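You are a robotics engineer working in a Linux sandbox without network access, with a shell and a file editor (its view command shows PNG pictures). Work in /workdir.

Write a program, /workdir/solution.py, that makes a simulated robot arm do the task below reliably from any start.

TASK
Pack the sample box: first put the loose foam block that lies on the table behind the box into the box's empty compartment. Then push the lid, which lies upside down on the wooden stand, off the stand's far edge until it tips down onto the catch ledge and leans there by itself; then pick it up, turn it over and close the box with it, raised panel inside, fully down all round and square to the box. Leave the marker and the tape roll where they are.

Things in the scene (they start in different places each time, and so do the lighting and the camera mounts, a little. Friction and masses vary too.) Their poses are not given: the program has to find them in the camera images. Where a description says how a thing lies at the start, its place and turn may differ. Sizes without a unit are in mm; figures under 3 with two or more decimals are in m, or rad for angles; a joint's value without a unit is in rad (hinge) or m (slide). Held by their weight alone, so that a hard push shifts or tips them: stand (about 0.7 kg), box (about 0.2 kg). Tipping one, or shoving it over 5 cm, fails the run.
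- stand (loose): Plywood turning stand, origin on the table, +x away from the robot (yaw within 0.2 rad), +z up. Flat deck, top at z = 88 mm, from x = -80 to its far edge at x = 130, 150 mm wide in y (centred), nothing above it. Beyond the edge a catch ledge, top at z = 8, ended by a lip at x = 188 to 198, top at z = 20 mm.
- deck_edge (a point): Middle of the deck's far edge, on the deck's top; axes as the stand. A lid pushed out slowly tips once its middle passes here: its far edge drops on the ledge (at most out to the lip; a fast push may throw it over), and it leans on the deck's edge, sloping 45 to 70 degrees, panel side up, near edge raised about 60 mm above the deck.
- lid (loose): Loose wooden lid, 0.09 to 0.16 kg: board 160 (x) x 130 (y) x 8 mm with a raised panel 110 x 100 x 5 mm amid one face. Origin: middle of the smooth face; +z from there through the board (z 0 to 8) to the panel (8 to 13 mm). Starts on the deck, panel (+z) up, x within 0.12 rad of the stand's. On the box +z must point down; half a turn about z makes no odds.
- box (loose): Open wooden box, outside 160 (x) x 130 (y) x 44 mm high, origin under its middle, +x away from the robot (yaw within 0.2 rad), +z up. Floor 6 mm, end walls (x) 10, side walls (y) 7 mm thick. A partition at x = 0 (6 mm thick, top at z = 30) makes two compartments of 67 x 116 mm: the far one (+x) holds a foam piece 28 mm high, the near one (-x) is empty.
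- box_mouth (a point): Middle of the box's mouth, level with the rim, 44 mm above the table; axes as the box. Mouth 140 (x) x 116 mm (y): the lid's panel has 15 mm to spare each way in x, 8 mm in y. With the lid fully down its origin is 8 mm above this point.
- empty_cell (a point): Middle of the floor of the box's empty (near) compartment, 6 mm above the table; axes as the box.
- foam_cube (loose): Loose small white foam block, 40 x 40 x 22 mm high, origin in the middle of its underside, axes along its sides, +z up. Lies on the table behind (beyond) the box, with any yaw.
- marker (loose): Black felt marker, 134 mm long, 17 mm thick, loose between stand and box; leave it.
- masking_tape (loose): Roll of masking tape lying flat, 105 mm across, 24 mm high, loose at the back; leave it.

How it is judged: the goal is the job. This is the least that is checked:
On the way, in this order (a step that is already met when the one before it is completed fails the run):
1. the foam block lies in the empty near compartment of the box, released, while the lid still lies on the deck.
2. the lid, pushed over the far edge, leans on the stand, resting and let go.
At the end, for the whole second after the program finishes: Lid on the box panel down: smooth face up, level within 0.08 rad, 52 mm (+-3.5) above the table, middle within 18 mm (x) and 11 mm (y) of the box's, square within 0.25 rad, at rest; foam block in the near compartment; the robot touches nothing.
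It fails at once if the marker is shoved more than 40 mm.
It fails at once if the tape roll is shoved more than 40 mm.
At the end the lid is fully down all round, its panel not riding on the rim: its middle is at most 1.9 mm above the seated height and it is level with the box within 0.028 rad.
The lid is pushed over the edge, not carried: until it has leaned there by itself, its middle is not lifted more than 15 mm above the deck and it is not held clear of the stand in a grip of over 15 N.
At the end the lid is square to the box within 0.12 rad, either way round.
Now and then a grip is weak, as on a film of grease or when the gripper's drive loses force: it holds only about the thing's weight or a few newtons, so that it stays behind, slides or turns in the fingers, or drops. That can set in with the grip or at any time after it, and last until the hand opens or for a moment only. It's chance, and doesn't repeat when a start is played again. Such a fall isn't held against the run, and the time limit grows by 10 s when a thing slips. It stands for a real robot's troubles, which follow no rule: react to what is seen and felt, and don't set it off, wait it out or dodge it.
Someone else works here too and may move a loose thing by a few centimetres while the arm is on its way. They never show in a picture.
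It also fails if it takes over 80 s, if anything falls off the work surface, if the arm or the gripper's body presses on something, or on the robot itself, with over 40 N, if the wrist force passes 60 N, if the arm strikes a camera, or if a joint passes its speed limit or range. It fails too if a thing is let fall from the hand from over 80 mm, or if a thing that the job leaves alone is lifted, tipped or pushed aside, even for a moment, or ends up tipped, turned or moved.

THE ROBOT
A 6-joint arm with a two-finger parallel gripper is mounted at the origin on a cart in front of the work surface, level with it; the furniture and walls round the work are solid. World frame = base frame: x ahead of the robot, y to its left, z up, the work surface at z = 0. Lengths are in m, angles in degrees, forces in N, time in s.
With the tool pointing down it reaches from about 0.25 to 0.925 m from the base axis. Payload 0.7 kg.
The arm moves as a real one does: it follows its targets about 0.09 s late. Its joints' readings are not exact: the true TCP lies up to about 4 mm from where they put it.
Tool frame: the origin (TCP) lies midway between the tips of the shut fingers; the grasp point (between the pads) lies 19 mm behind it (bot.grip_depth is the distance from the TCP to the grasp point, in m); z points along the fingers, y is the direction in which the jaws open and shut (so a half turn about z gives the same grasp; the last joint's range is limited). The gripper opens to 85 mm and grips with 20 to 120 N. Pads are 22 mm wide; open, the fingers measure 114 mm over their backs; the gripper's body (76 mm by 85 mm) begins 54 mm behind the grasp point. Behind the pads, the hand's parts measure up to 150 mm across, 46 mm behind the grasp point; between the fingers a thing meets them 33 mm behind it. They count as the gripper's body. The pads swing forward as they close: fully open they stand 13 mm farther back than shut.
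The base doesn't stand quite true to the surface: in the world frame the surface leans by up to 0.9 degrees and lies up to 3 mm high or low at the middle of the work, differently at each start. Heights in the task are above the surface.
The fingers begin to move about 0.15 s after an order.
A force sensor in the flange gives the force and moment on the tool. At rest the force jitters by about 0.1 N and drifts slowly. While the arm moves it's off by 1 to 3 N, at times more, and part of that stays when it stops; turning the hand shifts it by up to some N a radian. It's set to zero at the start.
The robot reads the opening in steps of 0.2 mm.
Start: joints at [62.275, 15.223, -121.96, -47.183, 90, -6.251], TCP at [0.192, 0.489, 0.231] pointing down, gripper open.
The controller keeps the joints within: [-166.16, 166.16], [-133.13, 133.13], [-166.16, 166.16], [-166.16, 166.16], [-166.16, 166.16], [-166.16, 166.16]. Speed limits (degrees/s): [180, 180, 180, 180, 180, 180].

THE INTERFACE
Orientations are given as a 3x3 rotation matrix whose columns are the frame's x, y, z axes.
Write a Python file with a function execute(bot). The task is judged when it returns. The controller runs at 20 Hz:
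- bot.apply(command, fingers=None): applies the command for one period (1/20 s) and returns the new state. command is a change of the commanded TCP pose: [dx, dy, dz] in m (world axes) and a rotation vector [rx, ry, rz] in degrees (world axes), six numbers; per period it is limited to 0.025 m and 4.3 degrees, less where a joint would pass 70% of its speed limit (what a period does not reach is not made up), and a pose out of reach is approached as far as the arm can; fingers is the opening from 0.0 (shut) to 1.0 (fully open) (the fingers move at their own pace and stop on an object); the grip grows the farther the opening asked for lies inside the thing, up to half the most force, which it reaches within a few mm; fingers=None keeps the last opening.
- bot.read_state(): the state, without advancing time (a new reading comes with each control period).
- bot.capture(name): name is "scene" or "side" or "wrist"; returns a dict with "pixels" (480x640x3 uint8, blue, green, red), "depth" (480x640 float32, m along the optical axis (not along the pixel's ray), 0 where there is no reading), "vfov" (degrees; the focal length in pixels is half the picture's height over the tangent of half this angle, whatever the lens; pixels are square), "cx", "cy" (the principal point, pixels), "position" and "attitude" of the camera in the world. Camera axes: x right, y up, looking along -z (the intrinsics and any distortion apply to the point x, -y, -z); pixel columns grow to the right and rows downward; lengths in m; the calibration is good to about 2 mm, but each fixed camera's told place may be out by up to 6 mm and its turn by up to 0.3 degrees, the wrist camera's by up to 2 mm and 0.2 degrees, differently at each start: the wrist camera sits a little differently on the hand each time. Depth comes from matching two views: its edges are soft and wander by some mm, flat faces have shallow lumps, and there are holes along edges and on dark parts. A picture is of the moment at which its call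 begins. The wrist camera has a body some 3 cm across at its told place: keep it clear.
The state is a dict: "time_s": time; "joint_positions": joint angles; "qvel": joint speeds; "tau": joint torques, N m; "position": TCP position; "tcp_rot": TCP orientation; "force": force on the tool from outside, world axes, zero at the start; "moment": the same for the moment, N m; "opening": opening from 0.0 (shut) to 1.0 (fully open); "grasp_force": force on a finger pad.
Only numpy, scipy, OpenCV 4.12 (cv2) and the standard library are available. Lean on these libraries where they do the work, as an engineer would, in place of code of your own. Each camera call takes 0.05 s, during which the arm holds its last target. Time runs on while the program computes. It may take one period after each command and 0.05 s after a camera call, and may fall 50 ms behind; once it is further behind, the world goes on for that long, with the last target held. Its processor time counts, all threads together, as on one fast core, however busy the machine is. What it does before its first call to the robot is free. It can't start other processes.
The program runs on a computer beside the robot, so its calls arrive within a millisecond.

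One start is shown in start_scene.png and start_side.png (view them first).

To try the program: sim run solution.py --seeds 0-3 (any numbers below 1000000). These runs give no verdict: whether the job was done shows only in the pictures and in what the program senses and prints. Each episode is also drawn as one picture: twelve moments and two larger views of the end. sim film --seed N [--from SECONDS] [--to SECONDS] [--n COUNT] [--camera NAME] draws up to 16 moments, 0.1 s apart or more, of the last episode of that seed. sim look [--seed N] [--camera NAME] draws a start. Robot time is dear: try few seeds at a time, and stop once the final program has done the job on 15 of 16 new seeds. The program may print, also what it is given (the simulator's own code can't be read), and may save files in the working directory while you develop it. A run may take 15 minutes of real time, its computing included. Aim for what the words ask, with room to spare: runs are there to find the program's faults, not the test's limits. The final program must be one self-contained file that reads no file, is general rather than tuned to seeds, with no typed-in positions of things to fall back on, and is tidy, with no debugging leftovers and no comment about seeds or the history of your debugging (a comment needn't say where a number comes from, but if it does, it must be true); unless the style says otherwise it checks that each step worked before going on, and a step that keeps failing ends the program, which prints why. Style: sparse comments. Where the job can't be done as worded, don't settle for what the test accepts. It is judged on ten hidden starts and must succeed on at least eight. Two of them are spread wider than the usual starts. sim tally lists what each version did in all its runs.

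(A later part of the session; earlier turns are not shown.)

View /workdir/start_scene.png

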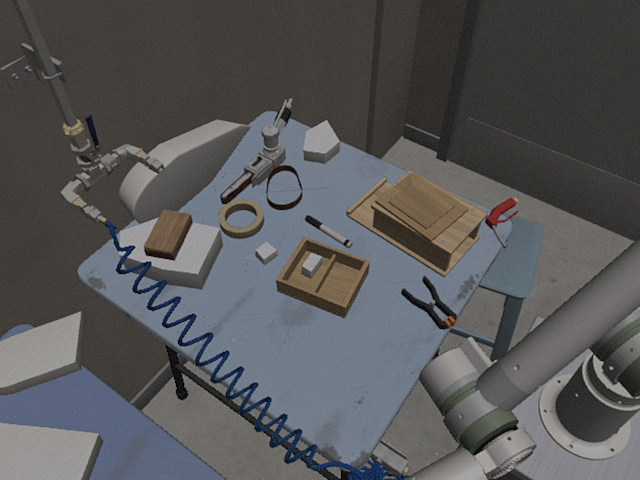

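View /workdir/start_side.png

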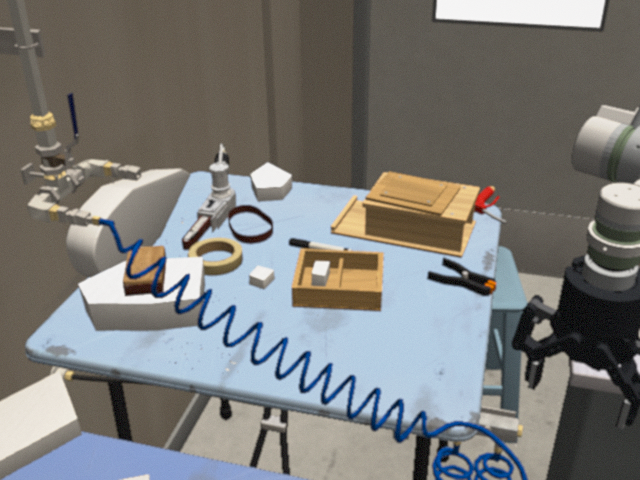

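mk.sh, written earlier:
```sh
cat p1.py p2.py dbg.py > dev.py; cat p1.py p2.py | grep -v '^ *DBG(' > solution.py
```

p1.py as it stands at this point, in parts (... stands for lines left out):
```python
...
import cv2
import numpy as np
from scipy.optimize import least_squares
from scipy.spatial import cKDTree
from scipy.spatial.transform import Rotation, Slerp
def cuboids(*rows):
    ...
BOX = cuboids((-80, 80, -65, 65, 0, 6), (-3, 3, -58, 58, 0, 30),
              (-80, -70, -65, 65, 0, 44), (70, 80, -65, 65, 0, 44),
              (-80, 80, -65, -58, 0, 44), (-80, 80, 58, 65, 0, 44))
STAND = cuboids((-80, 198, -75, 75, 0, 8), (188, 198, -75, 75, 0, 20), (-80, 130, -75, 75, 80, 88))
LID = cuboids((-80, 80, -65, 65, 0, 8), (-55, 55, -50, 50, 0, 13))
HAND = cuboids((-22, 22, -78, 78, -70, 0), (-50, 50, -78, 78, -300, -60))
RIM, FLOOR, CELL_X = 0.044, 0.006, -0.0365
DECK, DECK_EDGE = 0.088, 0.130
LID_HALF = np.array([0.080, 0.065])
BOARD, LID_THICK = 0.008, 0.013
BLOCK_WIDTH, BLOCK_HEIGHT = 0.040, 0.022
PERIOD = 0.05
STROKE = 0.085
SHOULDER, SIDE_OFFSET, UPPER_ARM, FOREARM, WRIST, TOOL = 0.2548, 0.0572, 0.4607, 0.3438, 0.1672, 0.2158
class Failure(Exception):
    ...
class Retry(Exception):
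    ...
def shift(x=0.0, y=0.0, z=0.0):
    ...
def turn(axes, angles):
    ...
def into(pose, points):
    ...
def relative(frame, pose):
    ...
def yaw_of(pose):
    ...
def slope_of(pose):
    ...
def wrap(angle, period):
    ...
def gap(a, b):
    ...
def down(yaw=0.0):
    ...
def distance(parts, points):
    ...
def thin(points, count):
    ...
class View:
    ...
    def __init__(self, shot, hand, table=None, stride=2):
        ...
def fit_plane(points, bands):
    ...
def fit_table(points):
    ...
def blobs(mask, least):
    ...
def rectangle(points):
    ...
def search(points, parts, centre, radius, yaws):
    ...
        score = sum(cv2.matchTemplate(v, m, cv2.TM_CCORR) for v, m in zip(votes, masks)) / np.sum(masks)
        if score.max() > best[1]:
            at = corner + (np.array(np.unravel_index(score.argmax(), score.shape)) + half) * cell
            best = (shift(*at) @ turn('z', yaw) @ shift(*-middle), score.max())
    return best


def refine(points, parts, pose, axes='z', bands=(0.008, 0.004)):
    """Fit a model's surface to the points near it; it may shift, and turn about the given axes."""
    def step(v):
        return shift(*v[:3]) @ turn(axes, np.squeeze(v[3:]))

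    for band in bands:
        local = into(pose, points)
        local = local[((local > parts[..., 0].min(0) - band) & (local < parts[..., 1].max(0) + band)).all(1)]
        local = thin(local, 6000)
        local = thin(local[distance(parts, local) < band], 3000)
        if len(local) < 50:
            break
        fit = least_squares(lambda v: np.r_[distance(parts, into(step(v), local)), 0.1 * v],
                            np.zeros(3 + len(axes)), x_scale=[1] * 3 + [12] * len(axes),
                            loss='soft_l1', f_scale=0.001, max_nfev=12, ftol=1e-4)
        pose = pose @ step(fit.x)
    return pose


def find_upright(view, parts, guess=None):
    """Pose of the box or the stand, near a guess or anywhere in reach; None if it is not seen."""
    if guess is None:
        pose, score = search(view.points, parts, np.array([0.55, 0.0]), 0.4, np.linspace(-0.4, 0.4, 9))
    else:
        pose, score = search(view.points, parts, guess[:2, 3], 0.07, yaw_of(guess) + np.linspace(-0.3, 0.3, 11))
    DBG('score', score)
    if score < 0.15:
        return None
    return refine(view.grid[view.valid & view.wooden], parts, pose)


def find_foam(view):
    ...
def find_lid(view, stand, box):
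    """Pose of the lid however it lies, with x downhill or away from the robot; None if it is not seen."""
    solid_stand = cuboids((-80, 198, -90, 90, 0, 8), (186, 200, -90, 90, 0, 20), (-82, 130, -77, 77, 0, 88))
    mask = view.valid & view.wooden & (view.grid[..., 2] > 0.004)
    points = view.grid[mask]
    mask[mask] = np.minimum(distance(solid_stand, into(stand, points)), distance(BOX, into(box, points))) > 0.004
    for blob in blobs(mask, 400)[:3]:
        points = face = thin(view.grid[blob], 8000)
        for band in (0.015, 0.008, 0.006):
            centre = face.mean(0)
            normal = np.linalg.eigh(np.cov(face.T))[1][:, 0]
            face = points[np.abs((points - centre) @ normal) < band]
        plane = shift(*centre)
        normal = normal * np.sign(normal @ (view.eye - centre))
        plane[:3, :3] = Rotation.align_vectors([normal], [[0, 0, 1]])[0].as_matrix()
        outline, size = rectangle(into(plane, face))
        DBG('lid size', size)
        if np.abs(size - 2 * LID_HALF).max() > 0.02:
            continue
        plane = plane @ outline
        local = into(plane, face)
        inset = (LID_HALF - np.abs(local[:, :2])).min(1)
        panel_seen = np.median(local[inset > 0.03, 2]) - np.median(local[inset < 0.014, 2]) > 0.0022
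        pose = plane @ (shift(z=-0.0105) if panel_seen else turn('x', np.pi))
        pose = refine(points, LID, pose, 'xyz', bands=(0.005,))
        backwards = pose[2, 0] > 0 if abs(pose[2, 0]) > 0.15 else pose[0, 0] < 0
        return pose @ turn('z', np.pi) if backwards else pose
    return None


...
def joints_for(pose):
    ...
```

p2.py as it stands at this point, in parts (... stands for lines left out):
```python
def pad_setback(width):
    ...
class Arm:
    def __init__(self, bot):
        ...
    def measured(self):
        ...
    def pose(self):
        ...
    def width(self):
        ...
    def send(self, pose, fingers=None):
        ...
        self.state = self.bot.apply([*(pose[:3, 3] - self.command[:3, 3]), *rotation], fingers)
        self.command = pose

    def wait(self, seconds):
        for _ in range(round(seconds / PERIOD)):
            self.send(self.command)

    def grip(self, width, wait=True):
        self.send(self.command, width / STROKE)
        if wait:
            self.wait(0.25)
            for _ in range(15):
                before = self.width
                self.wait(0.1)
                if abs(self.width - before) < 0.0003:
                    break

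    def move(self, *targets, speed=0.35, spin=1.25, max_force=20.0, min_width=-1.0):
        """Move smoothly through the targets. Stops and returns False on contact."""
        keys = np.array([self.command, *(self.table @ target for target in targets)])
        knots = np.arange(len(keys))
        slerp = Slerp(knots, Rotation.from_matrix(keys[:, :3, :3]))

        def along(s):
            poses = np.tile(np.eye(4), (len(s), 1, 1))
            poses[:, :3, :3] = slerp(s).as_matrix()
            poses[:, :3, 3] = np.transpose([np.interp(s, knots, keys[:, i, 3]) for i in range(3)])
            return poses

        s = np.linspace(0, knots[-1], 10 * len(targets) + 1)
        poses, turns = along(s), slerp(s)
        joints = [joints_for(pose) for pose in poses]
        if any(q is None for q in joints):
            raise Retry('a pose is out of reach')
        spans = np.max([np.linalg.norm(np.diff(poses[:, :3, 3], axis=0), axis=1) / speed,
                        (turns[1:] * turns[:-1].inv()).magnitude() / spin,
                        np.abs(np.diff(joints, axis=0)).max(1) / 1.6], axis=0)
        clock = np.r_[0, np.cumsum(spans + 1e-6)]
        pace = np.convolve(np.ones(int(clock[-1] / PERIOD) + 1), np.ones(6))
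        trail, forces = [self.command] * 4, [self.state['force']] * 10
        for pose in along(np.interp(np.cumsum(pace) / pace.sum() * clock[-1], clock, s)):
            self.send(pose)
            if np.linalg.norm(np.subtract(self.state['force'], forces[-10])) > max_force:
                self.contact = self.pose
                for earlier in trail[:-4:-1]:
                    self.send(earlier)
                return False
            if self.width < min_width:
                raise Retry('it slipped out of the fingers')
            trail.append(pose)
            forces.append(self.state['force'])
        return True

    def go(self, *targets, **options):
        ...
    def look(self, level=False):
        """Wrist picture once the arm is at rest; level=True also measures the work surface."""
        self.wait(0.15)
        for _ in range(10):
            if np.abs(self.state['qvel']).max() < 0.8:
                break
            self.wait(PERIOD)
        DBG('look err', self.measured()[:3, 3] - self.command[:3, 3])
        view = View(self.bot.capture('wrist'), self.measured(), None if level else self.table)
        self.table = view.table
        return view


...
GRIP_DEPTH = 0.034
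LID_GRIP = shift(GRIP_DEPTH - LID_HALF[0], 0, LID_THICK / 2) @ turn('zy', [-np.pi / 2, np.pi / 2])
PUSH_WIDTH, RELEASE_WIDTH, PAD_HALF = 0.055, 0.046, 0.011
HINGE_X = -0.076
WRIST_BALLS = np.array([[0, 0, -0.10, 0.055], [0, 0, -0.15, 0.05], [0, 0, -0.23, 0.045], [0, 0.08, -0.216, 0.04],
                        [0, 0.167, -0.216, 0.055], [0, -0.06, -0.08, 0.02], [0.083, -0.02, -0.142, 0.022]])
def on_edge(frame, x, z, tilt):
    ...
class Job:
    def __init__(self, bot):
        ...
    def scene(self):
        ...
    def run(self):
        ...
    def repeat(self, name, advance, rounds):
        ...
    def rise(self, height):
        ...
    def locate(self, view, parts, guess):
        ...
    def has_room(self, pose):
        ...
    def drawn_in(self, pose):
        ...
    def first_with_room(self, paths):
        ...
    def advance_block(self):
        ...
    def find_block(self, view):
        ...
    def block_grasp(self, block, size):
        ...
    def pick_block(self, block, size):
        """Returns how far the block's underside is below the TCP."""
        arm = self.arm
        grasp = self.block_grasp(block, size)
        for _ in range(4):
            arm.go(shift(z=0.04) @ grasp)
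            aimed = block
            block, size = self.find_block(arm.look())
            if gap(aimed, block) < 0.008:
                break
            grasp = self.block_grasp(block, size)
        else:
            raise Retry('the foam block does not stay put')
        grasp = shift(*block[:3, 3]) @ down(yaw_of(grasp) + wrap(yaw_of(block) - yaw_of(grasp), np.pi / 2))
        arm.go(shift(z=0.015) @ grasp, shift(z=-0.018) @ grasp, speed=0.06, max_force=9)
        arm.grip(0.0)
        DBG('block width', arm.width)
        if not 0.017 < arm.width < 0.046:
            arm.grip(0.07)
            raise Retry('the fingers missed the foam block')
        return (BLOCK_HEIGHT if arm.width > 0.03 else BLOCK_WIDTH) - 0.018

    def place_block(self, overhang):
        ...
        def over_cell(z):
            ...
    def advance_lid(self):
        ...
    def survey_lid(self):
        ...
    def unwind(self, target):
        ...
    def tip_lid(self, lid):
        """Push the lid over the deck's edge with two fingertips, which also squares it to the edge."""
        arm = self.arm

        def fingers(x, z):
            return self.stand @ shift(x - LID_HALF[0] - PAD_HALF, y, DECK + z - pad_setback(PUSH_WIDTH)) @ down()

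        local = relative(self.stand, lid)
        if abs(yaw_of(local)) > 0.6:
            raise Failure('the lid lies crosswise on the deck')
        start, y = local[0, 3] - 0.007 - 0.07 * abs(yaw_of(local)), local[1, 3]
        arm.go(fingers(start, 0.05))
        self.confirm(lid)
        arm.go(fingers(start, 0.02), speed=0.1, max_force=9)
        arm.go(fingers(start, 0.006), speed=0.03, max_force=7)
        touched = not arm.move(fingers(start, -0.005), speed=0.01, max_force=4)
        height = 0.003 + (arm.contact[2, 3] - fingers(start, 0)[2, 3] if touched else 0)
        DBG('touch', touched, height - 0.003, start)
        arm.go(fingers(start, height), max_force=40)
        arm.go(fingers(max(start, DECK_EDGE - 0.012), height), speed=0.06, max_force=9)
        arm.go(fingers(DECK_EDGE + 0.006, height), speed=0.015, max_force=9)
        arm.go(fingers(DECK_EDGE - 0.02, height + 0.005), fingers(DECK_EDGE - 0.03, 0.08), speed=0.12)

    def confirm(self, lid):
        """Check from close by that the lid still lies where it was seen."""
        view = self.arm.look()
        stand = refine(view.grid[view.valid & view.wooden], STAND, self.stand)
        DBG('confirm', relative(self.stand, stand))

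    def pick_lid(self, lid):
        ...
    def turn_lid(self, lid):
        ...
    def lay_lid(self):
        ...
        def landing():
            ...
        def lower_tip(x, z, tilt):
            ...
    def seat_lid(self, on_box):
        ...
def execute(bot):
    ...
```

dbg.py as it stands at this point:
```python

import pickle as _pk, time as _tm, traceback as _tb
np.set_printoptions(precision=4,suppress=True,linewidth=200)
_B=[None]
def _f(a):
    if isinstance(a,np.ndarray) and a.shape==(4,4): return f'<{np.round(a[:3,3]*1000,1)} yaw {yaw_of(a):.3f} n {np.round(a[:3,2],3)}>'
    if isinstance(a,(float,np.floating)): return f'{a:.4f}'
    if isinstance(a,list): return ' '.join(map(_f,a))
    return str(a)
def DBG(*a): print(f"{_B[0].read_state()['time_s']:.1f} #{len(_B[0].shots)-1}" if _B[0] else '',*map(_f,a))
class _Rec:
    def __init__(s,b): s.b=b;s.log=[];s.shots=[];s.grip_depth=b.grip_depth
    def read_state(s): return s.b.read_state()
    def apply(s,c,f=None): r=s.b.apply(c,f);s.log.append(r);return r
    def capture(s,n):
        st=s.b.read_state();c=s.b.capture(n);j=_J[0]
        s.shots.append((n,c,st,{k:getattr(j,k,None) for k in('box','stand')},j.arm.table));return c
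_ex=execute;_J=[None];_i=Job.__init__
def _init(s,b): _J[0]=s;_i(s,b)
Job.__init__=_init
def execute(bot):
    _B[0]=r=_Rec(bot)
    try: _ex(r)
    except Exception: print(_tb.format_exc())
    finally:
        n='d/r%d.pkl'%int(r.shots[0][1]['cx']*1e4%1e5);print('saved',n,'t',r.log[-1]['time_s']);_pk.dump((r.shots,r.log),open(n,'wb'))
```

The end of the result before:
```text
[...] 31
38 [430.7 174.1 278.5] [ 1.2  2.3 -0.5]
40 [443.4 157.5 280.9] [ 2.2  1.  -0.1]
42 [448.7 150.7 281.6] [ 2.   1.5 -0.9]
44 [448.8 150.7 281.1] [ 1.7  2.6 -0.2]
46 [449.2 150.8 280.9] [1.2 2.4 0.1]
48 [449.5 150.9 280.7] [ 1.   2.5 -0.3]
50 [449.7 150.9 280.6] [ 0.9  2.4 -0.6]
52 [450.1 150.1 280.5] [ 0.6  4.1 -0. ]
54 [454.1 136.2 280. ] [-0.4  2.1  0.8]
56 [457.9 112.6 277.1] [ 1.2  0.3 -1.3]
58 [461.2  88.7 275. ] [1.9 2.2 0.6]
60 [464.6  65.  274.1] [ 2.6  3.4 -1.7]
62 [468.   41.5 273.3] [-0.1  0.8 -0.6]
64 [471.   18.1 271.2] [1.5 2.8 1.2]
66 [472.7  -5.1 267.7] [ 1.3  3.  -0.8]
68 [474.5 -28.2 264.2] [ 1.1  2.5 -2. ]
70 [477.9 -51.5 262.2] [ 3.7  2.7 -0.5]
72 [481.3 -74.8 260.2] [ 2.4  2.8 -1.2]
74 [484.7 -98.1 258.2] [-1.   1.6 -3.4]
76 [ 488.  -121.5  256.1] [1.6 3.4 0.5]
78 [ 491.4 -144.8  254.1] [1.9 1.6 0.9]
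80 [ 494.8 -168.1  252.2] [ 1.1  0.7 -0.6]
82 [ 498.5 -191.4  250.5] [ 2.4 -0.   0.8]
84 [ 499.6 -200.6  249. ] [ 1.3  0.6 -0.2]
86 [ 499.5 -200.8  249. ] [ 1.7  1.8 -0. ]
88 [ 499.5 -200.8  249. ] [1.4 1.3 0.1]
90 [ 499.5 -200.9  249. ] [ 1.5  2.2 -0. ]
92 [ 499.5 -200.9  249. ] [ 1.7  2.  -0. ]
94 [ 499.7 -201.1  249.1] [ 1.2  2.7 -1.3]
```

```bash
cd /workdir; cat > ed.py <<'E'
def sub(f,a,b):
    s=open(f).read(); assert s.count(a)==1,(s.count(a),a); open(f,'w').write(s.replace(a,b))
E
cat > e1.py <<'E'
from ed import sub
sub('p1.py',"""        pose, score = search(view.points, parts, guess""","""        tops = np.abs(view.points[:, 2:] - [0, *np.unique(parts[:, 2, 1])]).min(1) < 0.0045
        pose, score = search(view.points[tops], parts, guess""")
sub('p1.py',"bands=(0.008, 0.004)","bands=(0.006, 0.004)")
sub('p1.py',"""    solid_stand = cuboids((-80, 198, -90, 90, 0, 8), (186, 200, -90, 90, 0, 20), (-82, 130, -77, 77, 0, 88))
""","")
sub('p1.py',"distance(solid_stand","distance(STAND_HULL")
sub('p1.py',"LID = cub","STAND_HULL = cuboids((-82, 198, -90, 90, 0, 8), (186, 200, -90, 90, 0, 20), (-82, 130, -77, 77, 0, 88))\nLID = cub")
sub('p2.py',"""        stand = refine(view.grid[view.valid & view.wooden], STAND, self.stand)
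        DBG('confirm', relative(self.stand, stand))
""","""        points = thin(view.grid[view.valid & view.wooden & (view.grid[..., 2] > RIM + 0.01)], 8000)
        off = np.minimum(distance(STAND_HULL, into(self.stand, points)), distance(LID, into(lid, points)))
        DBG('confirm', np.sum(off < 0.05), np.mean(off[off < 0.05] > 0.0055))
        if np.sum((off > 0.0055) & (off < 0.05)) > 0.03 * np.sum(off < 0.05):
            raise Retry('the lid or the stand has been moved')
""")
sub('p2.py',"min_width=-1.0):","min_width=-1.0, keep_height=False):")
sub('p2.py',"""            self.send(pose)
            if np""","""            if keep_height:
                trim = np.clip(trim + 0.3 * (pose[2, 3] - self.state['position'][2]), -0.005, 0.005)
            self.send(shift(z=trim) @ pose)
            if np""")
sub('p2.py',"trail, forces = [self.command] * 4, [self.state['force']] * 10","trail, forces, trim = [self.command] * 4, [self.state['force']] * 10, 0.0")
sub('p2.py',"                self.contact = self.pose\n","                self.contact = self.pose\n                DBG('CONTACT', np.subtract(self.state['force'], forces[-10]))\n")
sub('p2.py',"height = 0.003 +","height = 0.004 +");sub('p2.py',"height - 0.003","height - 0.004")
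sub('p2.py',"height), speed=0.06, max_force=9)","height), speed=0.05, max_force=10, keep_height=True)")
sub('p2.py',"speed=0.015, max_force=9)","speed=0.015, max_force=10, keep_height=True)")
sub('dbg.py',"s.log.append(r);return r","s.log.append(dict(r,cmd=_J[0].arm.command[:3,3]+c[:3]));return r")
sub('dbg.py',"_pk.dump((r.shots,","_pk.dump((r.shots[:26],")
E
python3 e1.py; sh mk.sh
cat > lib.py <<'E'
exec(open('dev.py').read());exec(open('draw.py').read())
import pickle,sys
def P(s):
    T=shift(*s['position']);T[:3,:3]=s['tcp_rot'];return T
def load(n): return pickle.load(open(f'd/{n}.pkl','rb'))
def vw(x): return View(x[1],P(x[2]),x[4]) if x[0]=='wrist' else View(x[1],P(x[2]),stride=1)
def trace(L,a,b,k=1):
    for s in [s for s in L if a<=s['time_s']<=b][::k]: print(f"{s['time_s']:.2f}",np.round(s['position']*1e3,1),np.round((s['position']-s['cmd'])*1e3,1),np.round(s['force'],1),np.round(s['moment'],2),round(s['opening']*85,1),round(s['grasp_force'],1))
E
cat > t3.py <<'E'
exec(open('lib.py').read())
S,_=load('s1');g=S[5][3]['stand']
for i in (5,6,7,9,10,11,12,13): DBG(i,find_upright(vw(S[i]),STAND,g))
for i in (3,4): DBG(i,find_upright(vw(S[i]),BOX,S[1][3]['box']))
E
python3 t3.py && sim run dev.py --seeds 1
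```

```text
 score 0.4856
 5 <[ 520.2 -175.6    0.5] yaw 0.187 n [0. 0. 1.]>
 score 0.1367
 6 None
 score 0.4705
 7 <[ 519.9 -175.8    0.3] yaw 0.188 n [0. 0. 1.]>
 score 0.4221
 9 <[ 519.7 -175.8    0.3] yaw 0.188 n [0. 0. 1.]>
 score 0.1541
 10 <[ 468.5 -180.1    0.5] yaw -0.118 n [0. 0. 1.]>
 score 0.3652
 11 <[ 520.2 -175.6    0.2] yaw 0.187 n [0. 0. 1.]>
 score 0.1783
 12 <[ 517.8 -178.6    0.5] yaw -0.032 n [0. 0. 1.]>
 score 0.4088
 13 <[ 520.8 -175.9    0.2] yaw 0.188 n [0. 0. 1.]>
 score 0.4162
 3 <[521.  212.1   0.1] yaw -0.028 n [0. 0. 1.]>
 score 0.4816
 4 <[521.2 211.9   0. ] yaw -0.022 n [0. 0. 1.]>
seed 1: ran (50.1 s, 0.25 s of it while the program computed)
  peaks (forces smoothed over 0.04 s; joint_speed as a share of its limit): {'wrist_N': 43.2, 'joint_speed': 0.4}
  printed:
    0.2 #0 score 0.3420
    0.2 #0 score 0.5184
    0.2 #0 scene <[530.1 209.5   2.7] yaw -0.016 n [0. 0. 1.]> <[ 526.6 -182.5    2.8] yaw 0.187 n [0. 0. 1.]>
    2.2 #0 look err [-0.0009  0.0004  0.0015]
    2.2 #1 score 0.5496
    2.2 #1 located <[521.2 211.6   0. ] yaw -0.021 n [0. 0. 1.]>
    2.2 #1 foam [ 0.1504 -0.0123  0.0223] [ 0.0364 -0.0118  0.0341] [0.0369 0.0339] [0.0419 0.0255]
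    2.2 #1 block in box 0.1504 -0.0123 0.0223
    3.4 #1 look err [-0.0007  0.0005 -0.0011]
    3.4 #2 foam [ 0.2553 -0.0061  0.0607] [ 0.1523 -0.0119  0.0226] [ 0.0472 -0.017   0.0342] [0.0531 0.024 ] [0.036  0.0349] [0.0487 0.022 ]
    5.2 #2 block width 0.0355
    6.8 #2 look err [ 0.0014 -0.0006  0.0005]
    6.8 #3 score 0.3917
    6.8 #3 located <[521.  212.    0.2] yaw -0.027 n [0. 0. 1.]>
    10.9 #3 look err [-0.0008  0.0015  0.0001]
    11.0 #4 score 0.4732
    11.0 #4 located <[521.5 211.6   0. ] yaw -0.022 n [0. 0. 1.]>
    11.0 #4 foam [ 0.0354 -0.0112  0.0339] [-0.0384  0.0009  0.0283] [0.0437 0.0268] [0.0376 0.0345]
    11.0 #4 block in box -0.0384 0.0009 0.0283
    12.7 #4 look err [-0.0006 -0.0006  0.0021]
    12.7 #5 score 0.4939
    12.7 #5 located <[ 520.2 -175.8    0.4] yaw 0.186 n [0. 0. 1.]>
    12.7 #5 lid size [0.1616 0.1307]
    12.7 #5 lid on box <[  37.2 -377.6   88.2] yaw 0.172 n [-0.003 -0.001  1.   ]> on stand <[31.3  3.4 87.8] yaw -0.037 n [-0.003 -0.     1.   ]>
    14.6 #5 look err [0.0014 0.0002 0.0012]
    14.6 #6 confirm 8000 0.0000
    16.9 #6 CONTACT [-7.0911  4.25   14.3266]
    17.0 #6 touch True 0.0002 0.0217
    17.8 #6 CONTACT [-14.9506   0.111   21.0327]
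    closing the box: the hand ran into something
    18.1 #6 CONTACT [ 19.6218  -0.0666 -28.7074]
    closing the box: the hand ran into something
    20.1 #6 look err [-0.0014 -0.0007  0.0003]
    20.2 #7 score 0.4798
    20.2 #7 located <[ 519.7 -175.6    0.4] yaw 0.189 n [0. 0. 1.]>
    20.2 #7 lid size [0.1614 0.1304]
    20.2 #7 lid on box <[  39.7 -377.1   88.2] yaw 0.172 n [-0.003 -0.001  1.   ]> on stand <[34.4  2.9 87.8] yaw -0.039 n [-0.003 -0.001  1.   ]>
    22.2 #7 look err [0.001  0.0008 0.0008]
    22.2 #8 confirm 8000 0.0000
    24.5 #8 CONTACT [-7.0949  3.8046 14.2088]
    24.6 #8 touch True 0.0001 0.0246
    25.4 #8 CONTACT [-14.9736  -0.2179  20.683 ]
    closing the box: the hand ran into something
    25.7 #8 CONTACT [ 20.8134  -0.9677 -29.1928]
    closing the box: the hand ran into something
    27.9 #8 look err [-0.0011 -0.0006  0.0003]
    27.9 #9 score 0.4856
    27.9 #9 located <[ 519.7 -175.8    0.4] yaw 0.187 n [0. 0. 1.]>
    27.9 #9 lid size [0.1612 0.1306]
    27.9 #9 lid on box <[  41.1 -377.    88.2] yaw 0.169 n [-0.002 -0.001  1.   ]> on stand <[35.8  3.  87.9] yaw -0.040 n [-0.003 -0.001  1.   ]>
    29.9 #9 look err [0.001  0.0008 0.0008]
    29.9 #10 confirm 8000 0.0000
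    32.1 #10 CONTACT [-7.0595  3.7212 13.8191]
    32.3 #10 touch True 0.0002 0.0261
    33.1 #10 CONTACT [-14.6566   0.7895  18.7332]
    closing the box: the hand ran into something
    33.4 #10 CONTACT [ 18.7315  -0.4876 -29.5897]
    closing the box: the hand ran into something
    35.5 #10 look err [-0.0011 -0.0005  0.0003]
    35.5 #11 score 0.4848
    35.5 #11 located <[ 519.8 -175.7    0.4] yaw 0.190 n [0. 0. 1.]>
    35.5 #11 lid size [0.1608 0.1309]
    35.5 #11 lid on box <[  43.1 -377.    88.2] yaw 0.173 n [-0.003 -0.002  1.   ]> on stand <[37.6  2.4 87.8] yaw -0.038 n [-0.003 -0.001  1.   ]>
    37.5 #11 look err [0.001  0.0008 0.0008]
    37.5 #12 confirm 8000 0.0000
    39.8 #12 CONTACT [-6.8246  5.1187 14.0916]
    40.0 #12 touch True 0.0002 0.0279
    40.8 #12 CONTACT [-12.6851  -1.3863  15.0429]
    closing the box: the hand ran into something
    41.0 #12 CONTACT [ 19.2145  -0.14   -28.267 ]
    closing the box: the hand ran into something
    43.2 #12 look err [-0.0008 -0.0002  0.0003]
    43.2 #13 score 0.4905
    43.2 #13 located <[ 519.8 -175.9    0.4] yaw 0.187 n [0. 0. 1.]>
    43.2 #13 lid size [0.1609 0.1315]
    43.2 #13 lid on box <[  44.9 -376.8   88.2] yaw 0.170 n [-0.003 -0.001  1.   ]> on stand <[39.5  2.4 87.9] yaw -0.040 n [-0.004 -0.001  1.   ]>
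    45.1 #13 look err [0.0013 0.0011 0.0009]
    45.2 #14 confirm 8000 0.0000
    47.5 #14 CONTACT [-6.9005  4.1755 14.9843]
    47.6 #14 touch True 0.0002 0.0297
    48.4 #14 CONTACT [-10.7794   1.5929  13.1806]
    closing the box: the hand ran into something
    48.6 #14 CONTACT [ 19.0198  -0.7178 -28.7078]
    closing the box: the hand ran into something
    Stopped: closing the box keeps failing: the hand ran into something
    saved d/r60807.pkl t 48.8
seed 1 drawn, picture: /workdir/pics/film_4_1.png
1 run
```

```bash
cd /workdir; python3 -c "
exec(open('lib.py').read())
S,L=load('r60807');trace(L,15.5,18.3);print();trace(L,4.2,5.6,2);trace(L,7.5,9.6,2)"
```

```text
15.50 [ 453.4 -185.2  103.3] [0.4 0.1 3.1] [-3.8 -0.7  0.1] [ 0.    0.02 -0.01] 55.0 0.0
15.55 [ 453.4 -185.2  102. ] [0.4 0.2 3.2] [-4.9 -0.1  0.2] [ 0.    0.02 -0.01] 55.0 0.0
15.60 [ 453.3 -185.2  100.5] [0.3 0.2 3.1] [-5.  -0.9  0.1] [-0.01  0.01 -0.02] 55.0 0.0
15.65 [ 453.2 -185.1   99. ] [0.3 0.2 3. ] [-4.8 -0.3 -0.2] [-0.    0.02 -0.03] 55.0 0.0
15.70 [ 453.1 -185.1   97.5] [0.2 0.3 2.9] [-5.  -1.1 -0.1] [-0.01  0.01 -0.01] 55.0 0.0
15.75 [ 453.1 -185.1   96. ] [0.2 0.3 2.6] [-5.   0.7 -0.3] [-0.    0.01 -0.  ] 55.0 0.0
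15.80 [ 453.  -185.    94.6] [0.1 0.3 2.1] [-4.4 -0.3 -0.5] [-0.    0.01 -0.01] 55.0 0.0
15.85 [ 453.  -185.    93.4] [0.1 0.4 1.6] [-4.9 -0.2  0.5] [-0.    0.02 -0.01] 55.0 0.0
15.90 [ 452.9 -185.    92.5] [0.1 0.4 1.2] [-4.8 -0.2 -0.5] [ 0.01  0.02 -0.01] 55.0 0.0
15.95 [ 452.9 -185.    91.9] [0.1 0.4 0.8] [-4.8 -0.6  0.4] [ 0.01  0.01 -0.02] 55.0 0.0
16.00 [ 452.9 -185.    91.5] [0.1 0.4 0.5] [-4.9 -0.9  0.4] [ 0.01  0.01 -0.02] 55.0 0.0
16.05 [ 453.  -185.    91.4] [0.1 0.4 0.6] [-5.1 -0.5  0.6] [ 0.    0.01 -0.02] 55.0 0.0
16.10 [ 453.  -185.    91.4] [0.2 0.3 0.8] [-4.9 -0.8  1. ] [-0.01 -0.   -0.02] 55.0 0.0
16.15 [ 453.1 -185.1   91.3] [0.2 0.3 1. ] [-4.7 -0.7  0.7] [ 0.    0.   -0.02] 55.0 0.0
16.20 [ 453.1 -185.1   91.1] [0.3 0.3 1.2] [-5.5 -0.6  0.8] [-0.01  0.   -0.02] 55.0 0.0
16.25 [ 453.1 -185.1   90.8] [0.3 0.3 1.4] [-5.1 -0.4  0.6] [-0.01 -0.   -0.02] 55.0 0.0
16.30 [ 453.1 -185.1   90.4] [0.3 0.3 1.4] [-4.9  0.2  0.6] [ 0.   -0.01 -0.01] 55.0 0.0
16.35 [ 453.1 -185.    89.9] [0.2 0.3 1.4] [-4.9 -0.8  0.5] [ 0.    0.   -0.03] 55.0 0.0
16.40 [ 453.  -185.    89.3] [0.2 0.3 1.4] [-4.6 -0.8  0.5] [-0.    0.01 -0.02] 55.0 0.0
16.45 [ 453.  -185.    88.8] [0.2 0.4 1.3] [-4.2 -0.3  0.5] [-0.    0.   -0.01] 55.0 0.0
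16.50 [ 453.  -185.    88.3] [0.2 0.4 1.3] [-4.7 -0.5  0.3] [-0.    0.02 -0.02] 55.0 0.0
16.55 [ 453.  -185.    87.8] [0.2 0.4 1.3] [-4.9 -0.   0.4] [-0.01  0.   -0.01] 55.0 0.0
16.60 [ 453.  -185.    87.3] [0.2 0.4 1.3] [-4.6 -0.1  0.5] [-0.01 -0.01 -0.02] 55.0 0.0
16.65 [ 453.  -185.    86.9] [0.2 0.4 1.3] [-4.6  0.   0.8] [ 0.01  0.01 -0.02] 55.0 0.0
16.70 [ 452.9 -185.    86.4] [0.2 0.3 1.3] [-5.1 -0.2  0.8] [ 0.   -0.01 -0.03] 55.0 0.0
16.75 [ 452.9 -185.2   85.9] [0.1 0.2 1.3] [-5.1 -0.1  1.1] [-0.01  0.01 -0.02] 55.0 0.0
16.80 [ 452.8 -185.3   85.4] [0.1 0.1 1.3] [-4.8 -0.6  0.6] [-0.    0.   -0.02] 55.0 0.0
16.85 [ 452.9 -185.3   85.2] [0.2 0.  1.6] [-12.    3.5  14.8] [0.89 1.44 0.02] 55.0 7.2
16.90 [ 452.9 -185.3   85.2] [0.2 0.  1.1] [-11.9   2.9  15.7] [0.9  1.51 0.07] 55.0 7.7
16.95 [ 452.9 -185.3   85.2] [0.2 0.1 0.6] [-11.6   2.2  14.5] [0.84 1.35 0.1 ] 55.0 7.0
17.00 [ 452.9 -185.3   85.2] [0.2 0.1 0.1] [-11.2   2.6  14.7] [0.85 1.36 0.09] 55.0 7.0
17.05 [ 452.9 -185.3   85.2] [ 0.2  0.1 -0.6] [-11.3   2.4  14.6] [0.84 1.36 0.1 ] 55.0 7.0
17.10 [ 452.9 -185.3   85.2] [ 0.1  0.1 -1.2] [-11.    2.6  15.2] [0.8  1.27 0.1 ] 55.0 7.3
17.15 [ 452.8 -185.3   85.3] [ 0.1  0.1 -1.9] [-5.   0.3  9.1] [0.24 0.19 0.03] 55.0 4.4
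17.20 [ 452.6 -185.1   85.3] [-0.2  0.2 -2.6] [-2.2 -1.2  3.3] [-0.21 -0.38 -0.04] 55.0 1.6
17.25 [ 452.1 -184.9   85.3] [-0.7  0.5 -3.2] [-2.9 -1.1  2.4] [-0.24 -0.28  0.02] 55.0 1.2
17.30 [ 451.4 -184.5   85.5] [-1.4  0.9 -3.8] [-4.1 -0.8  0.2] [-0.03 -0.04 -0.01] 55.0 0.1
17.35 [ 450.9 -184.2   85.9] [-2.3  1.1 -4.5] [-3.8 -0.6 -1.5] [-0.01  0.01 -0.02] 55.0 0.0
17.40 [ 450.6 -184.    86.9] [-3.4  1.1 -4.5] [-4.1 -1.  -0.4] [-0.    0.01 -0.01] 55.0 0.0
17.45 [ 450.7 -184.1   88.1] [-4.6  0.8 -3.9] [-4.7  0.3  0.3] [ 0.01  0.04 -0.01] 55.0 0.0
17.50 [ 451.8 -184.7   89.7] [-5.  -0.1 -2.7] [-4.2 -0.3 -0.9] [-0.    0.04 -0.02] 55.0 0.0
17.55 [ 453.5 -185.6   91. ] [-5.4 -1.4 -1.1] [-4.8  0.3 -0.8] [-0.02  0.04  0.  ] 55.0 0.0
17.60 [ 455.6 -186.1   91.8] [-5.7 -2.4  0.3] [-4.8 -0.1  0.1] [-0.02  0.03  0.  ] 55.0 0.0
17.65 [ 458.3 -186.1   92.7] [-5.4 -2.8  2. ] [-5.7 -1.3 -0.6] [-0.01  0.04 -0.03] 55.0 0.0
17.70 [ 461.5 -185.8   93.7] [-4.7 -2.9  4.1] [-4.5  1.2 -0.6] [-0.    0.03 -0.  ] 55.0 0.0
17.75 [ 464.6 -185.1   93.6] [-4.  -2.8  5.5] [-4.9  0.3  1. ] [ 0.    0.01 -0.  ] 55.0 0.0
17.80 [ 467.2 -184.6   92.6] [-3.8 -2.6  5.9] [-19.   -0.7  21.2] [-0.03  2.48  0.03] 55.0 10.4
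17.85 [ 468.9 -184.9   92.1] [ 0.3 -2.5  3.1] [-32.8   0.6  47.3] [0.29 5.33 0.1 ] 55.0 23.6
17.90 [ 469.4 -184.9   92.2] [ 3.2 -2.1  3.2] [-26.2  -0.3  36.2] [0.18 3.95 0.12] 55.0 18.1
17.95 [ 469.4 -184.9   92.3] [ 5.6 -1.6  3.2] [-23.5  -1.5  30.8] [-0.04  3.48  0.09] 55.0 15.3
18.00 [ 469.1 -184.8   92.5] [ 5.  -1.4  0.6] [-12.   -4.8  18.4] [-0.64  1.29  0.02] 55.0 9.0
18.05 [ 468.9 -184.2   93. ] [ 4.2 -0.6 -4.5] [-3.9 -1.6  2.1] [-0.23  0.02 -0.01] 55.0 1.1
18.10 [ 467.7 -183.1   94.1] [3.6 0.3 2.2] [-3.8 -0.4 -0.2] [ 0.01  0.06 -0.03] 55.0 0.0
18.15 [ 467.6 -183.1   95. ] [3.9 0.2 5.9] [-3.6 -0.8 -0.6] [ 0.   -0.01 -0.02] 55.0 0.0
18.20 [ 467.3 -182.9   94. ] [3.5 0.4 4.9] [-3.6 -1.1  1. ] [-0.02  0.   -0.03] 55.0 0.0
18.25 [ 466.7 -182.6   92.6] [2.8 0.7 0.7] [-2.5 -1.2  6.7] [-0.31 -0.26  0.  ] 55.0 3.4
18.30 [ 466.8 -182.6   92.7] [ 2.4  0.6 -4.9] [-2.8 -0.8  3.8] [-0.21 -0.18 -0.  ] 55.0 2.1

4.20 [673.8 196.7  26.4] [0.2 0.2 5.2] [-7.2  1.   0.4] [ 0.01  0.02 -0.07] 70.0 0.0
4.30 [673.6 196.7  20.6] [0.2 0.2 5.1] [-6.6  2.2  0.5] [ 0.    0.03 -0.05] 70.0 0.0
4.40 [673.4 196.7  14.7] [0.1 0.2 5.1] [-7.1  1.9  1.3] [ 0.    0.02 -0.07] 70.0 0.0
4.50 [673.5 196.7   9.2] [0.2 0.2 3.9] [-6.4  1.9  1.3] [ 0.    0.01 -0.07] 70.0 0.0
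4.60 [673.3 196.6   5. ] [0.  0.1 2. ] [-6.5  1.5  0.9] [-0.01  0.02 -0.06] 70.0 0.0
4.70 [673.2 196.6   2.9] [0.  0.1 0.4] [-7.2  1.5  0. ] [-0.    0.03 -0.06] 70.0 0.0
4.80 [673.4 196.7   2.7] [0.1 0.1 0.3] [-6.6  2.5  0.7] [ 0.02  0.02 -0.05] 70.0 0.0
4.90 [673.4 196.7   2.7] [0.2 0.2 0.3] [-7.   2.1  0.9] [ 0.01  0.03 -0.05] 57.1 0.0
5.00 [673.4 196.7   2.7] [0.2 0.2 0.3] [-6.9  1.9  0.7] [-0.    0.   -0.05] 42.0 0.0
5.10 [674.1 196.8   3.3] [0.9 0.3 0.8] [-7.   2.3  1.7] [-0.06  0.12 -0.05] 35.5 59.3
5.20 [674.1 196.8   3.2] [ 0.8  0.3 -1.2] [-7.2  2.1  2.3] [-0.05  0.08 -0.06] 35.5 59.3
5.30 [673.4 196.7   3.7] [ -0.1   0.1 -10.9] [-7.5  1.4 -0.6] [ 0.01  0.04 -0.07] 35.5 59.2
5.40 [673.3 196.7  13.8] [ -0.7   0.  -19.3] [-7.4  0.8 -2. ] [ 0.    0.02 -0.06] 35.5 59.2
5.50 [674.3 196.9  34.6] [ -0.4   0.1 -23. ] [-7.1  0.7 -0.8] [ 0.01  0.01 -0.07] 35.5 59.2
5.60 [674.  196.8  59. ] [ -1.   -0.  -22.9] [-7.6  3.4 -1.7] [ 0.02  0.06 -0.07] 35.5 59.2
7.50 [485.6 213.3  60.8] [0.2 0.3 2.3] [-6.   0.5  0.8] [ 0.01  0.02 -0.02] 35.5 59.2
7.60 [486.  213.4  59.2] [0.7 0.4 4.3] [-5.3  0.5  0.3] [ 0.01  0.02 -0.03] 35.5 59.2
7.70 [485.9 213.4  55.3] [0.6 0.4 5.2] [-5.2 -0.3  0.9] [-0.    0.   -0.03] 35.5 59.2
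7.80 [485.5 213.4  50.1] [0.4 0.4 4.8] [-6.  -0.1  1.6] [-0.01  0.01 -0.02] 35.5 59.2
7.90 [485.3 213.3  44.9] [0.2 0.3 4.4] [-5.6  0.1  0.5] [ 0.01  0.01 -0.03] 35.5 59.2
8.00 [485.2 213.3  40. ] [0.2 0.3 4.3] [-5.4  0.5  1. ] [-0.01  0.01 -0.02] 35.5 59.2
8.10 [485.1 213.3  35.2] [0.2 0.3 4.3] [-5.8  0.2  1. ] [-0.02  0.02 -0.03] 35.5 59.2
8.20 [485.1 213.3  30.4] [0.2 0.3 4.4] [-5.2  1.4 -0.2] [ 0.    0.01 -0.03] 35.5 59.2
8.30 [484.9 213.3  25.6] [0.1 0.3 4.3] [-5.9  0.4  1.2] [-0.    0.01 -0.03] 35.5 59.2
8.40 [484.7 213.3  20.8] [-0.1  0.2  3.9] [-4.8  0.5  0.6] [-0.    0.01 -0.02] 35.5 59.2
8.50 [484.3 213.1  16.4] [-0.4  0.1  2.3] [-5.   0.2  0.3] [-0.01  0.   -0.03] 35.5 59.2
8.60 [484.  213.1  13.8] [-0.7  0.   0.9] [-5.8  1.  -0.1] [ 0.    0.   -0.03] 35.5 59.2
8.70 [484.  213.1  12.9] [-0.7  0.  -0. ] [-5.7  0.2  0.3] [-0.01  0.01 -0.02] 35.5 59.2
8.80 [484.  213.1  12.9] [-0.6  0.1  0. ] [-5.7  0.3  0.3] [-0.01  0.01 -0.02] 41.3 0.0
8.90 [484.  213.1  12.9] [-0.6  0.1  0. ] [-5.5  0.4  0.9] [ 0.01  0.01 -0.02] 47.4 0.0
9.00 [484.  213.1  12.9] [-0.6  0.1  0. ] [-5.5  0.2  0.8] [-0.01  0.01 -0.01] 47.4 0.0
9.10 [484.  213.1  12.9] [-0.7  0.1 -3.5] [-5.8  0.4  0.5] [ 0.01  0.   -0.02] 47.4 0.0
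9.20 [483.6 212.9  15.1] [-1.3 -0.1 -9.5] [-4.8  0.6  0. ] [-0.01  0.01 -0.02] 47.4 0.0
9.30 [483.9 213.1  24.3] [ -1.1   0.  -13.1] [-4.6  1.1 -0.8] [ 0.01  0.03 -0.02] 47.4 0.0
9.40 [484.5 213.2  38.3] [ -0.7   0.2 -13. ] [-6.   0.9 -1.6] [ 0.01  0.03 -0.02] 47.4 0.0
9.50 [484.4 213.2  52.3] [-1.1  0.2 -9.5] [-5.6  0.2 -0.3] [ 0.02  0.01 -0.02] 47.4 0.0
9.60 [484.3 213.2  62.6] [-1.3  0.2 -5.1] [-5.6  0.9  0.6] [ 0.01  0.03 -0.02] 47.4 0.0
```

```bash
cd /workdir; cat > e2.py <<'E'
from ed import sub
sub('p2.py',"""            if keep_height:
                trim = np.clip(trim + 0.3 * (pose[2, 3] - self.state['position'][2]), -0.005, 0.005)
""","""            trim = 0.6 * (pose[2, 3] - self.state['position'][2]) if keep_height else 0.0
""")
sub('p2.py',"trail, forces, trim = [self.command] * 4, [self.state['force']] * 10, 0.0","trail, forces = [self.command] * 9, [self.state['force']] * 10")
sub('p2.py',"""trail[:-4:-1]:
                    self.send(earlier)
""","""trail[:-9:-1]:
                    self.send(earlier)
                self.wait(0.2)
""")
sub('p2.py',"""    def grip(self""","""    def settle(self, tolerance=0.001):
        self.wait(0.1)
        for _ in range(20):
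            if gap(self.measured(), self.command) < tolerance and np.abs(self.state['qvel']).max() < 0.8:
                break
            self.wait(PERIOD)

    def grip(self""")
sub('p2.py',"""        self.wait(0.15)
        for _ in range(10):
            if np.abs(self.state['qvel']).max() < 0.8:
                break
            self.wait(PERIOD)
        DBG('look err', self.measured()[:3, 3] - self.command[:3, 3])
""","        self.settle(0.003)\n")
sub('p2.py',"max_force=40)\n","max_force=40)\n        arm.settle()\n")
sub('p2.py',"speed=0.05, max_force=10, keep","speed=0.035, max_force=10, keep")
sub('p2.py',"shift(z=-0.018) @ grasp","shift(z=-0.016) @ grasp");sub('p2.py',"BLOCK_WIDTH) - 0.018","BLOCK_WIDTH) - 0.016")
sub('p1.py',"score < 0.15","score < 0.2")
E
python3 e2.py; sh mk.sh; sim run dev.py --seeds 1;python3 -c "
exec(open('lib.py').read())
S,L=load('r60807');trace(L,16.5,24.5,3)"
```

```text
seed 1: ran (40.28 s, 0.28 s of it while the program computed)
  peaks (forces smoothed over 0.04 s; joint_speed as a share of its limit): {'wrist_N': 15.9, 'joint_speed': 0.5}
  printed:
    0.1 #0 score 0.3420
    0.2 #0 score 0.5184
    0.2 #0 scene <[530.1 209.5   2.7] yaw -0.016 n [0. 0. 1.]> <[ 526.6 -182.5    2.8] yaw 0.187 n [0. 0. 1.]>
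    2.2 #1 score 0.5368
    2.2 #1 located <[521.1 211.5  -0. ] yaw -0.020 n [0. 0. 1.]>
    2.2 #1 foam [ 0.1516 -0.0123  0.0224] [ 0.0364 -0.0107  0.0341] [0.0357 0.0352] [0.0425 0.0257]
    2.2 #1 block in box 0.1516 -0.0123 0.0224
    3.4 #2 foam [ 0.257  -0.0056  0.0607] [ 0.1523 -0.0122  0.0226] [ 0.0475 -0.0171  0.0342] [0.0583 0.0252] [0.0357 0.0356] [0.0485 0.0222]
    5.1 #2 block width 0.0352
    6.8 #3 score 0.3930
    6.8 #3 located <[521.  212.1   0.2] yaw -0.027 n [0. 0. 1.]>
    11.0 #4 score 0.4553
    11.0 #4 located <[521.4 211.7  -0. ] yaw -0.023 n [0. 0. 1.]>
    11.0 #4 foam [ 0.0357 -0.0117  0.0341] [-0.0384  0.0027  0.0284] [0.044  0.0262] [0.0376 0.0349]
    11.0 #4 block in box -0.0384 0.0027 0.0284
    12.7 #5 score 0.4869
    12.7 #5 located <[ 520.2 -175.6    0.6] yaw 0.186 n [0. 0. 1.]>
    12.7 #5 lid size [0.1607 0.1293]
    12.7 #5 lid on box <[  37.3 -377.6   88.4] yaw 0.170 n [-0.003 -0.     1.   ]> on stand <[31.   3.2 87.7] yaw -0.039 n [-0.003  0.     1.   ]>
    14.6 #6 confirm 8000 0.0000
    16.9 #6 CONTACT [-6.6455  5.1315 14.4716]
    17.5 #6 touch True 0.0001 0.0213
    25.5 #7 score 0.5005
    25.5 #7 located <[ 519.7 -175.8    0.4] yaw 0.191 n [0. 0. 1.]>
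    25.5 #7 lid size [0.1583 0.1259]
    25.5 #7 lid on box <[ 138.8 -352.7   81. ] yaw 0.214 n [0.784 0.167 0.599]> on stand <[136.1   5.9  80.7] yaw -0.000 n [ 0.801 -0.004  0.599]>
    27.0 #8 confirm 6957 0.0000
    28.6 #8 lid width 0.0110
    33.3 #9 score 0.2885
    33.3 #9 located <[524.1 212.8  -1.2] yaw -0.032 n [0. 0. 1.]>
    33.4 #10 held <[562.7 212.7 114. ] yaw -1.589 n [-0.94   0.017 -0.342]> 0.0110
    38.9 #11 lid size [0.16   0.1292]
    38.9 #11 lid on box <[ 4.4 -1.5 53.2] yaw -0.005 n [ 0.002  0.    -1.   ]> on stand <[ 82.2 378.3  51.6] yaw -0.229 n [ 0.002 -0.    -1.   ]>
    The box is packed and closed.
    saved d/r60807.pkl t 38.8667
seed 1 drawn, picture: /workdir/pics/film_5_1.png
1 run
16.52 [ 452.5 -185.1   88.3] [0.2 0.4 1.3] [-5.  -0.4  0.4] [ 0.    0.   -0.02] 55.0 0.0
16.67 [ 452.5 -185.    86.9] [0.2 0.4 1.3] [-4.9 -0.3  0.8] [ 0.01  0.01 -0.01] 55.0 0.0
16.82 [ 452.5 -185.1   85.5] [0.2 0.3 1.3] [-5.1 -0.4  0.5] [-0.01  0.01 -0.03] 55.0 0.0
16.97 [ 452.5 -185.2   85.3] [0.2 0.2 0.6] [-10.6   3.4  14.1] [0.88 1.23 0.02] 55.0 6.8
17.12 [ 452.5 -185.2   85.3] [ 0.2  0.2 -0.8] [-10.7   3.4  14.1] [0.87 1.24 0.02] 55.0 6.8
17.27 [ 452.2 -185.1   85.3] [-0.1  0.4 -2.2] [-1.7 -1.8  4.4] [-0.27 -0.55  0.  ] 55.0 2.1
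17.42 [ 451.2 -184.5   85.4] [-1.1  0.9 -2.1] [-3.3 -0.9  1.5] [-0.16 -0.19  0.  ] 55.0 0.8
17.57 [ 450.8 -184.3   86. ] [-1.6  1.2 -2.1] [-4.4 -0.2  0.1] [ 0.   -0.   -0.01] 55.0 0.0
17.72 [ 450.8 -184.3   87.6] [-1.5  1.1 -1.3] [-4.1  0.6 -0.6] [-0.    0.01  0.01] 55.0 0.0
17.87 [ 451.7 -184.8   89.2] [-0.6  0.6 -0. ] [-3.6  0.2  0.4] [-0.    0.01 -0.01] 55.0 0.0
18.02 [ 452.6 -185.2   89.7] [-1.5 -0.1  0.7] [-5.   0.1 -0.1] [ 0.01  0.03 -0.02] 55.0 0.0
18.17 [ 455.3 -186.7   90.8] [-3.  -2.4  2.3] [-5.3 -0.7  0.3] [-0.02  0.04 -0.02] 55.0 0.0
18.32 [ 460.8 -186.    91.2] [-2.6 -2.7  3.6] [-4.5 -0.4 -0.1] [-0.01  0.03 -0.02] 55.0 0.0
18.47 [ 465.9 -184.7   90.3] [-2.6 -2.3  2. ] [-8.8 -2.6  6.3] [-0.51  0.68 -0.14] 55.0 3.5
18.62 [ 471.  -183.2   90.2] [-2.6 -1.8  2.1] [-8.8 -1.3  6.4] [-0.4   0.74 -0.08] 55.0 3.8
18.77 [ 476.1 -182.1   90.1] [-2.5 -1.7  2. ] [-9.3 -0.8  6.8] [-0.37  0.77 -0.06] 55.0 4.0
18.92 [ 481.2 -181.1   90. ] [-2.5 -1.6  2. ] [-9.3 -2.   7.1] [-0.37  0.76 -0.05] 55.0 4.0
19.07 [ 486.3 -180.2   89.9] [-2.5 -1.7  2. ] [-9.7 -2.2  6.2] [-0.35  0.77 -0.06] 55.0 3.9
19.22 [ 491.4 -179.2   89.9] [-2.6 -1.7  2. ] [-8.8 -1.7  6.7] [-0.34  0.75 -0.05] 55.0 3.9
19.37 [ 496.5 -178.3   89.8] [-2.6 -1.7  2. ] [-8.4 -1.8  6.1] [-0.35  0.74 -0.04] 55.0 3.9
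19.52 [ 501.6 -177.3   89.7] [-2.6 -1.7  2. ] [-9.2 -1.4  6.5] [-0.34  0.74 -0.05] 55.0 3.8
19.67 [ 506.7 -176.4   89.6] [-2.6 -1.7  2. ] [-10.3  -1.4   6.5] [-0.33  0.73 -0.05] 55.0 3.8
19.82 [ 511.7 -175.4   89.6] [-2.6 -1.7  2. ] [-8.6 -1.9  6.2] [-0.34  0.72 -0.05] 55.0 3.7
19.97 [ 516.8 -174.5   89.5] [-2.6 -1.7  2. ] [-8.8 -0.9  6.4] [-0.34  0.73 -0.05] 55.0 3.7
20.12 [ 521.9 -173.6   89.4] [-2.6 -1.7  2. ] [-9.3 -0.7  6.1] [-0.33  0.7  -0.05] 55.0 3.7
20.27 [ 527.  -172.6   89.3] [-2.6 -1.7  2. ] [-8.1 -0.9  5.4] [-0.32  0.71 -0.07] 55.0 3.6
20.42 [ 532.1 -171.7   89.3] [-2.6 -1.8  2. ] [-8.3 -0.9  5.2] [-0.33  0.71 -0.06] 55.0 3.6
20.57 [ 537.2 -170.7   89.2] [-2.6 -1.8  2. ] [-8.6 -2.   6. ] [-0.32  0.69 -0.06] 55.0 3.6
20.72 [ 542.3 -169.8   89.1] [-2.3 -1.7  2. ] [-8.8 -1.7  6.5] [-0.32  0.68 -0.04] 55.0 3.5
20.87 [ 546.2 -169.    89.1] [-0.9 -1.4  2. ] [-8.8 -2.   5. ] [-0.31  0.69 -0.05] 55.0 3.5
21.02 [ 547.7 -168.8   88.8] [-0.  -1.3  2.9] [-12.6  -1.1  14.2] [-0.32  1.37 -0.05] 55.0 7.9
21.17 [ 549.  -168.8   88.8] [-0.2 -1.6  2.6] [-8.9 -1.4  7.5] [-0.41  0.76 -0.08] 55.0 4.9
21.32 [ 550.8 -168.5   88.8] [-0.5 -1.8  2.5] [-10.   -1.5   8.4] [-0.47  0.79 -0.08] 55.0 5.0
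21.47 [ 552.8 -168.2   88.8] [-0.6 -1.8  2.4] [-9.8 -1.7  7.7] [-0.49  0.76 -0.09] 55.0 4.7
21.62 [ 554.9 -167.7   88.8] [-0.6 -1.8  2.3] [-9.5 -1.8  7.2] [-0.48  0.72 -0.11] 55.0 4.4
21.77 [ 557.  -167.3   88.8] [-0.7 -1.7  2.3] [-8.5 -1.6  6.8] [-0.46  0.68 -0.09] 55.0 4.2
21.92 [ 559.  -166.9   88.8] [-0.8 -1.7  2.2] [-10.3  -1.7   7.2] [-0.4   0.79 -0.07] 55.0 4.1
22.07 [ 561.1 -166.4   88.8] [-0.8 -1.7  2.1] [-7.9 -1.5  6.3] [-0.37  0.71 -0.06] 55.0 3.7
22.22 [ 563.1 -166.    88.8] [-0.8 -1.6  2. ] [-8.5 -1.4  6. ] [-0.35  0.67 -0.07] 55.0 3.5
22.37 [ 564.8 -165.6   88.8] [-0.2 -1.4  2. ] [-8.6 -1.1  5.9] [-0.33  0.64 -0.05] 55.0 3.3
22.52 [ 565.3 -165.5   88.8] [ 2.9 -0.8  1.3] [-8.5 -1.6  5.5] [-0.33  0.61 -0.06] 55.0 3.1
22.67 [ 561.3 -163.6   87.6] [10.   3.2 -2.6] [-3.4 -1.3  0.3] [ 0.01 -0.03 -0.03] 55.0 0.0
22.82 [ 545.2 -165.2   90.1] [ 6.2  3.9 -7.9] [-4.2 -1.  -0.2] [-0.02  0.04 -0.01] 55.0 0.0
22.97 [ 538.6 -168.3  105.3] [ 1.7  1.3 -9.9] [-3.9  0.1  0.1] [-0.01  0.03 -0.01] 55.0 0.0
23.12 [ 534.6 -168.4  122.6] [-0.2  1.7 -9.8] [-4.9 -0.6 -2. ] [-0.01  0.02 -0.03] 55.0 0.0
23.27 [ 531.7 -168.5  139.4] [ -1.    2.  -10.3] [-4.3  0.2 -0.8] [-0.01  0.04 -0.01] 55.0 0.0
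23.42 [ 530.4 -169.2  155.5] [-0.9  1.6 -5.6] [-4.4  0.4  0.2] [-0.01  0.03 -0.01] 55.0 0.0
23.57 [ 530.5 -170.1  164. ] [-0.2  0.4 -2.8] [-5.   0.  -0.6] [-0.    0.02 -0.01] 55.0 0.0
23.72 [ 531.  -170.2  170.6] [-3.7  1.2 -4.3] [-6.2 -1.1 -0.6] [ 0.01  0.04 -0.01] 55.0 0.0
23.87 [ 537.4 -173.   179.3] [-6.   1.8 -6.6] [-6.3  0.8 -1. ] [-0.    0.03 -0.02] 55.0 0.0
24.02 [ 546.7 -177.1  190.9] [-6.1  1.3 -6.6] [-6.1  2.  -1.4] [-0.01  0.04 -0.04] 55.0 0.0
24.17 [ 555.9 -181.1  202.5] [-6.2  0.8 -6.6] [-7.2  1.7  0.9] [ 0.    0.02 -0.04] 55.0 0.0
24.32 [ 565.1 -185.1  214.2] [-6.3  0.4 -6.6] [-5.6 -0.5  0.5] [ 0.    0.03 -0.05] 55.0 0.0
24.47 [ 574.3 -189.1  225.8] [-6.5 -0.1 -6.6] [-6.5  2.2 -0.3] [ 0.02  0.05 -0.09] 55.0 0.0
```

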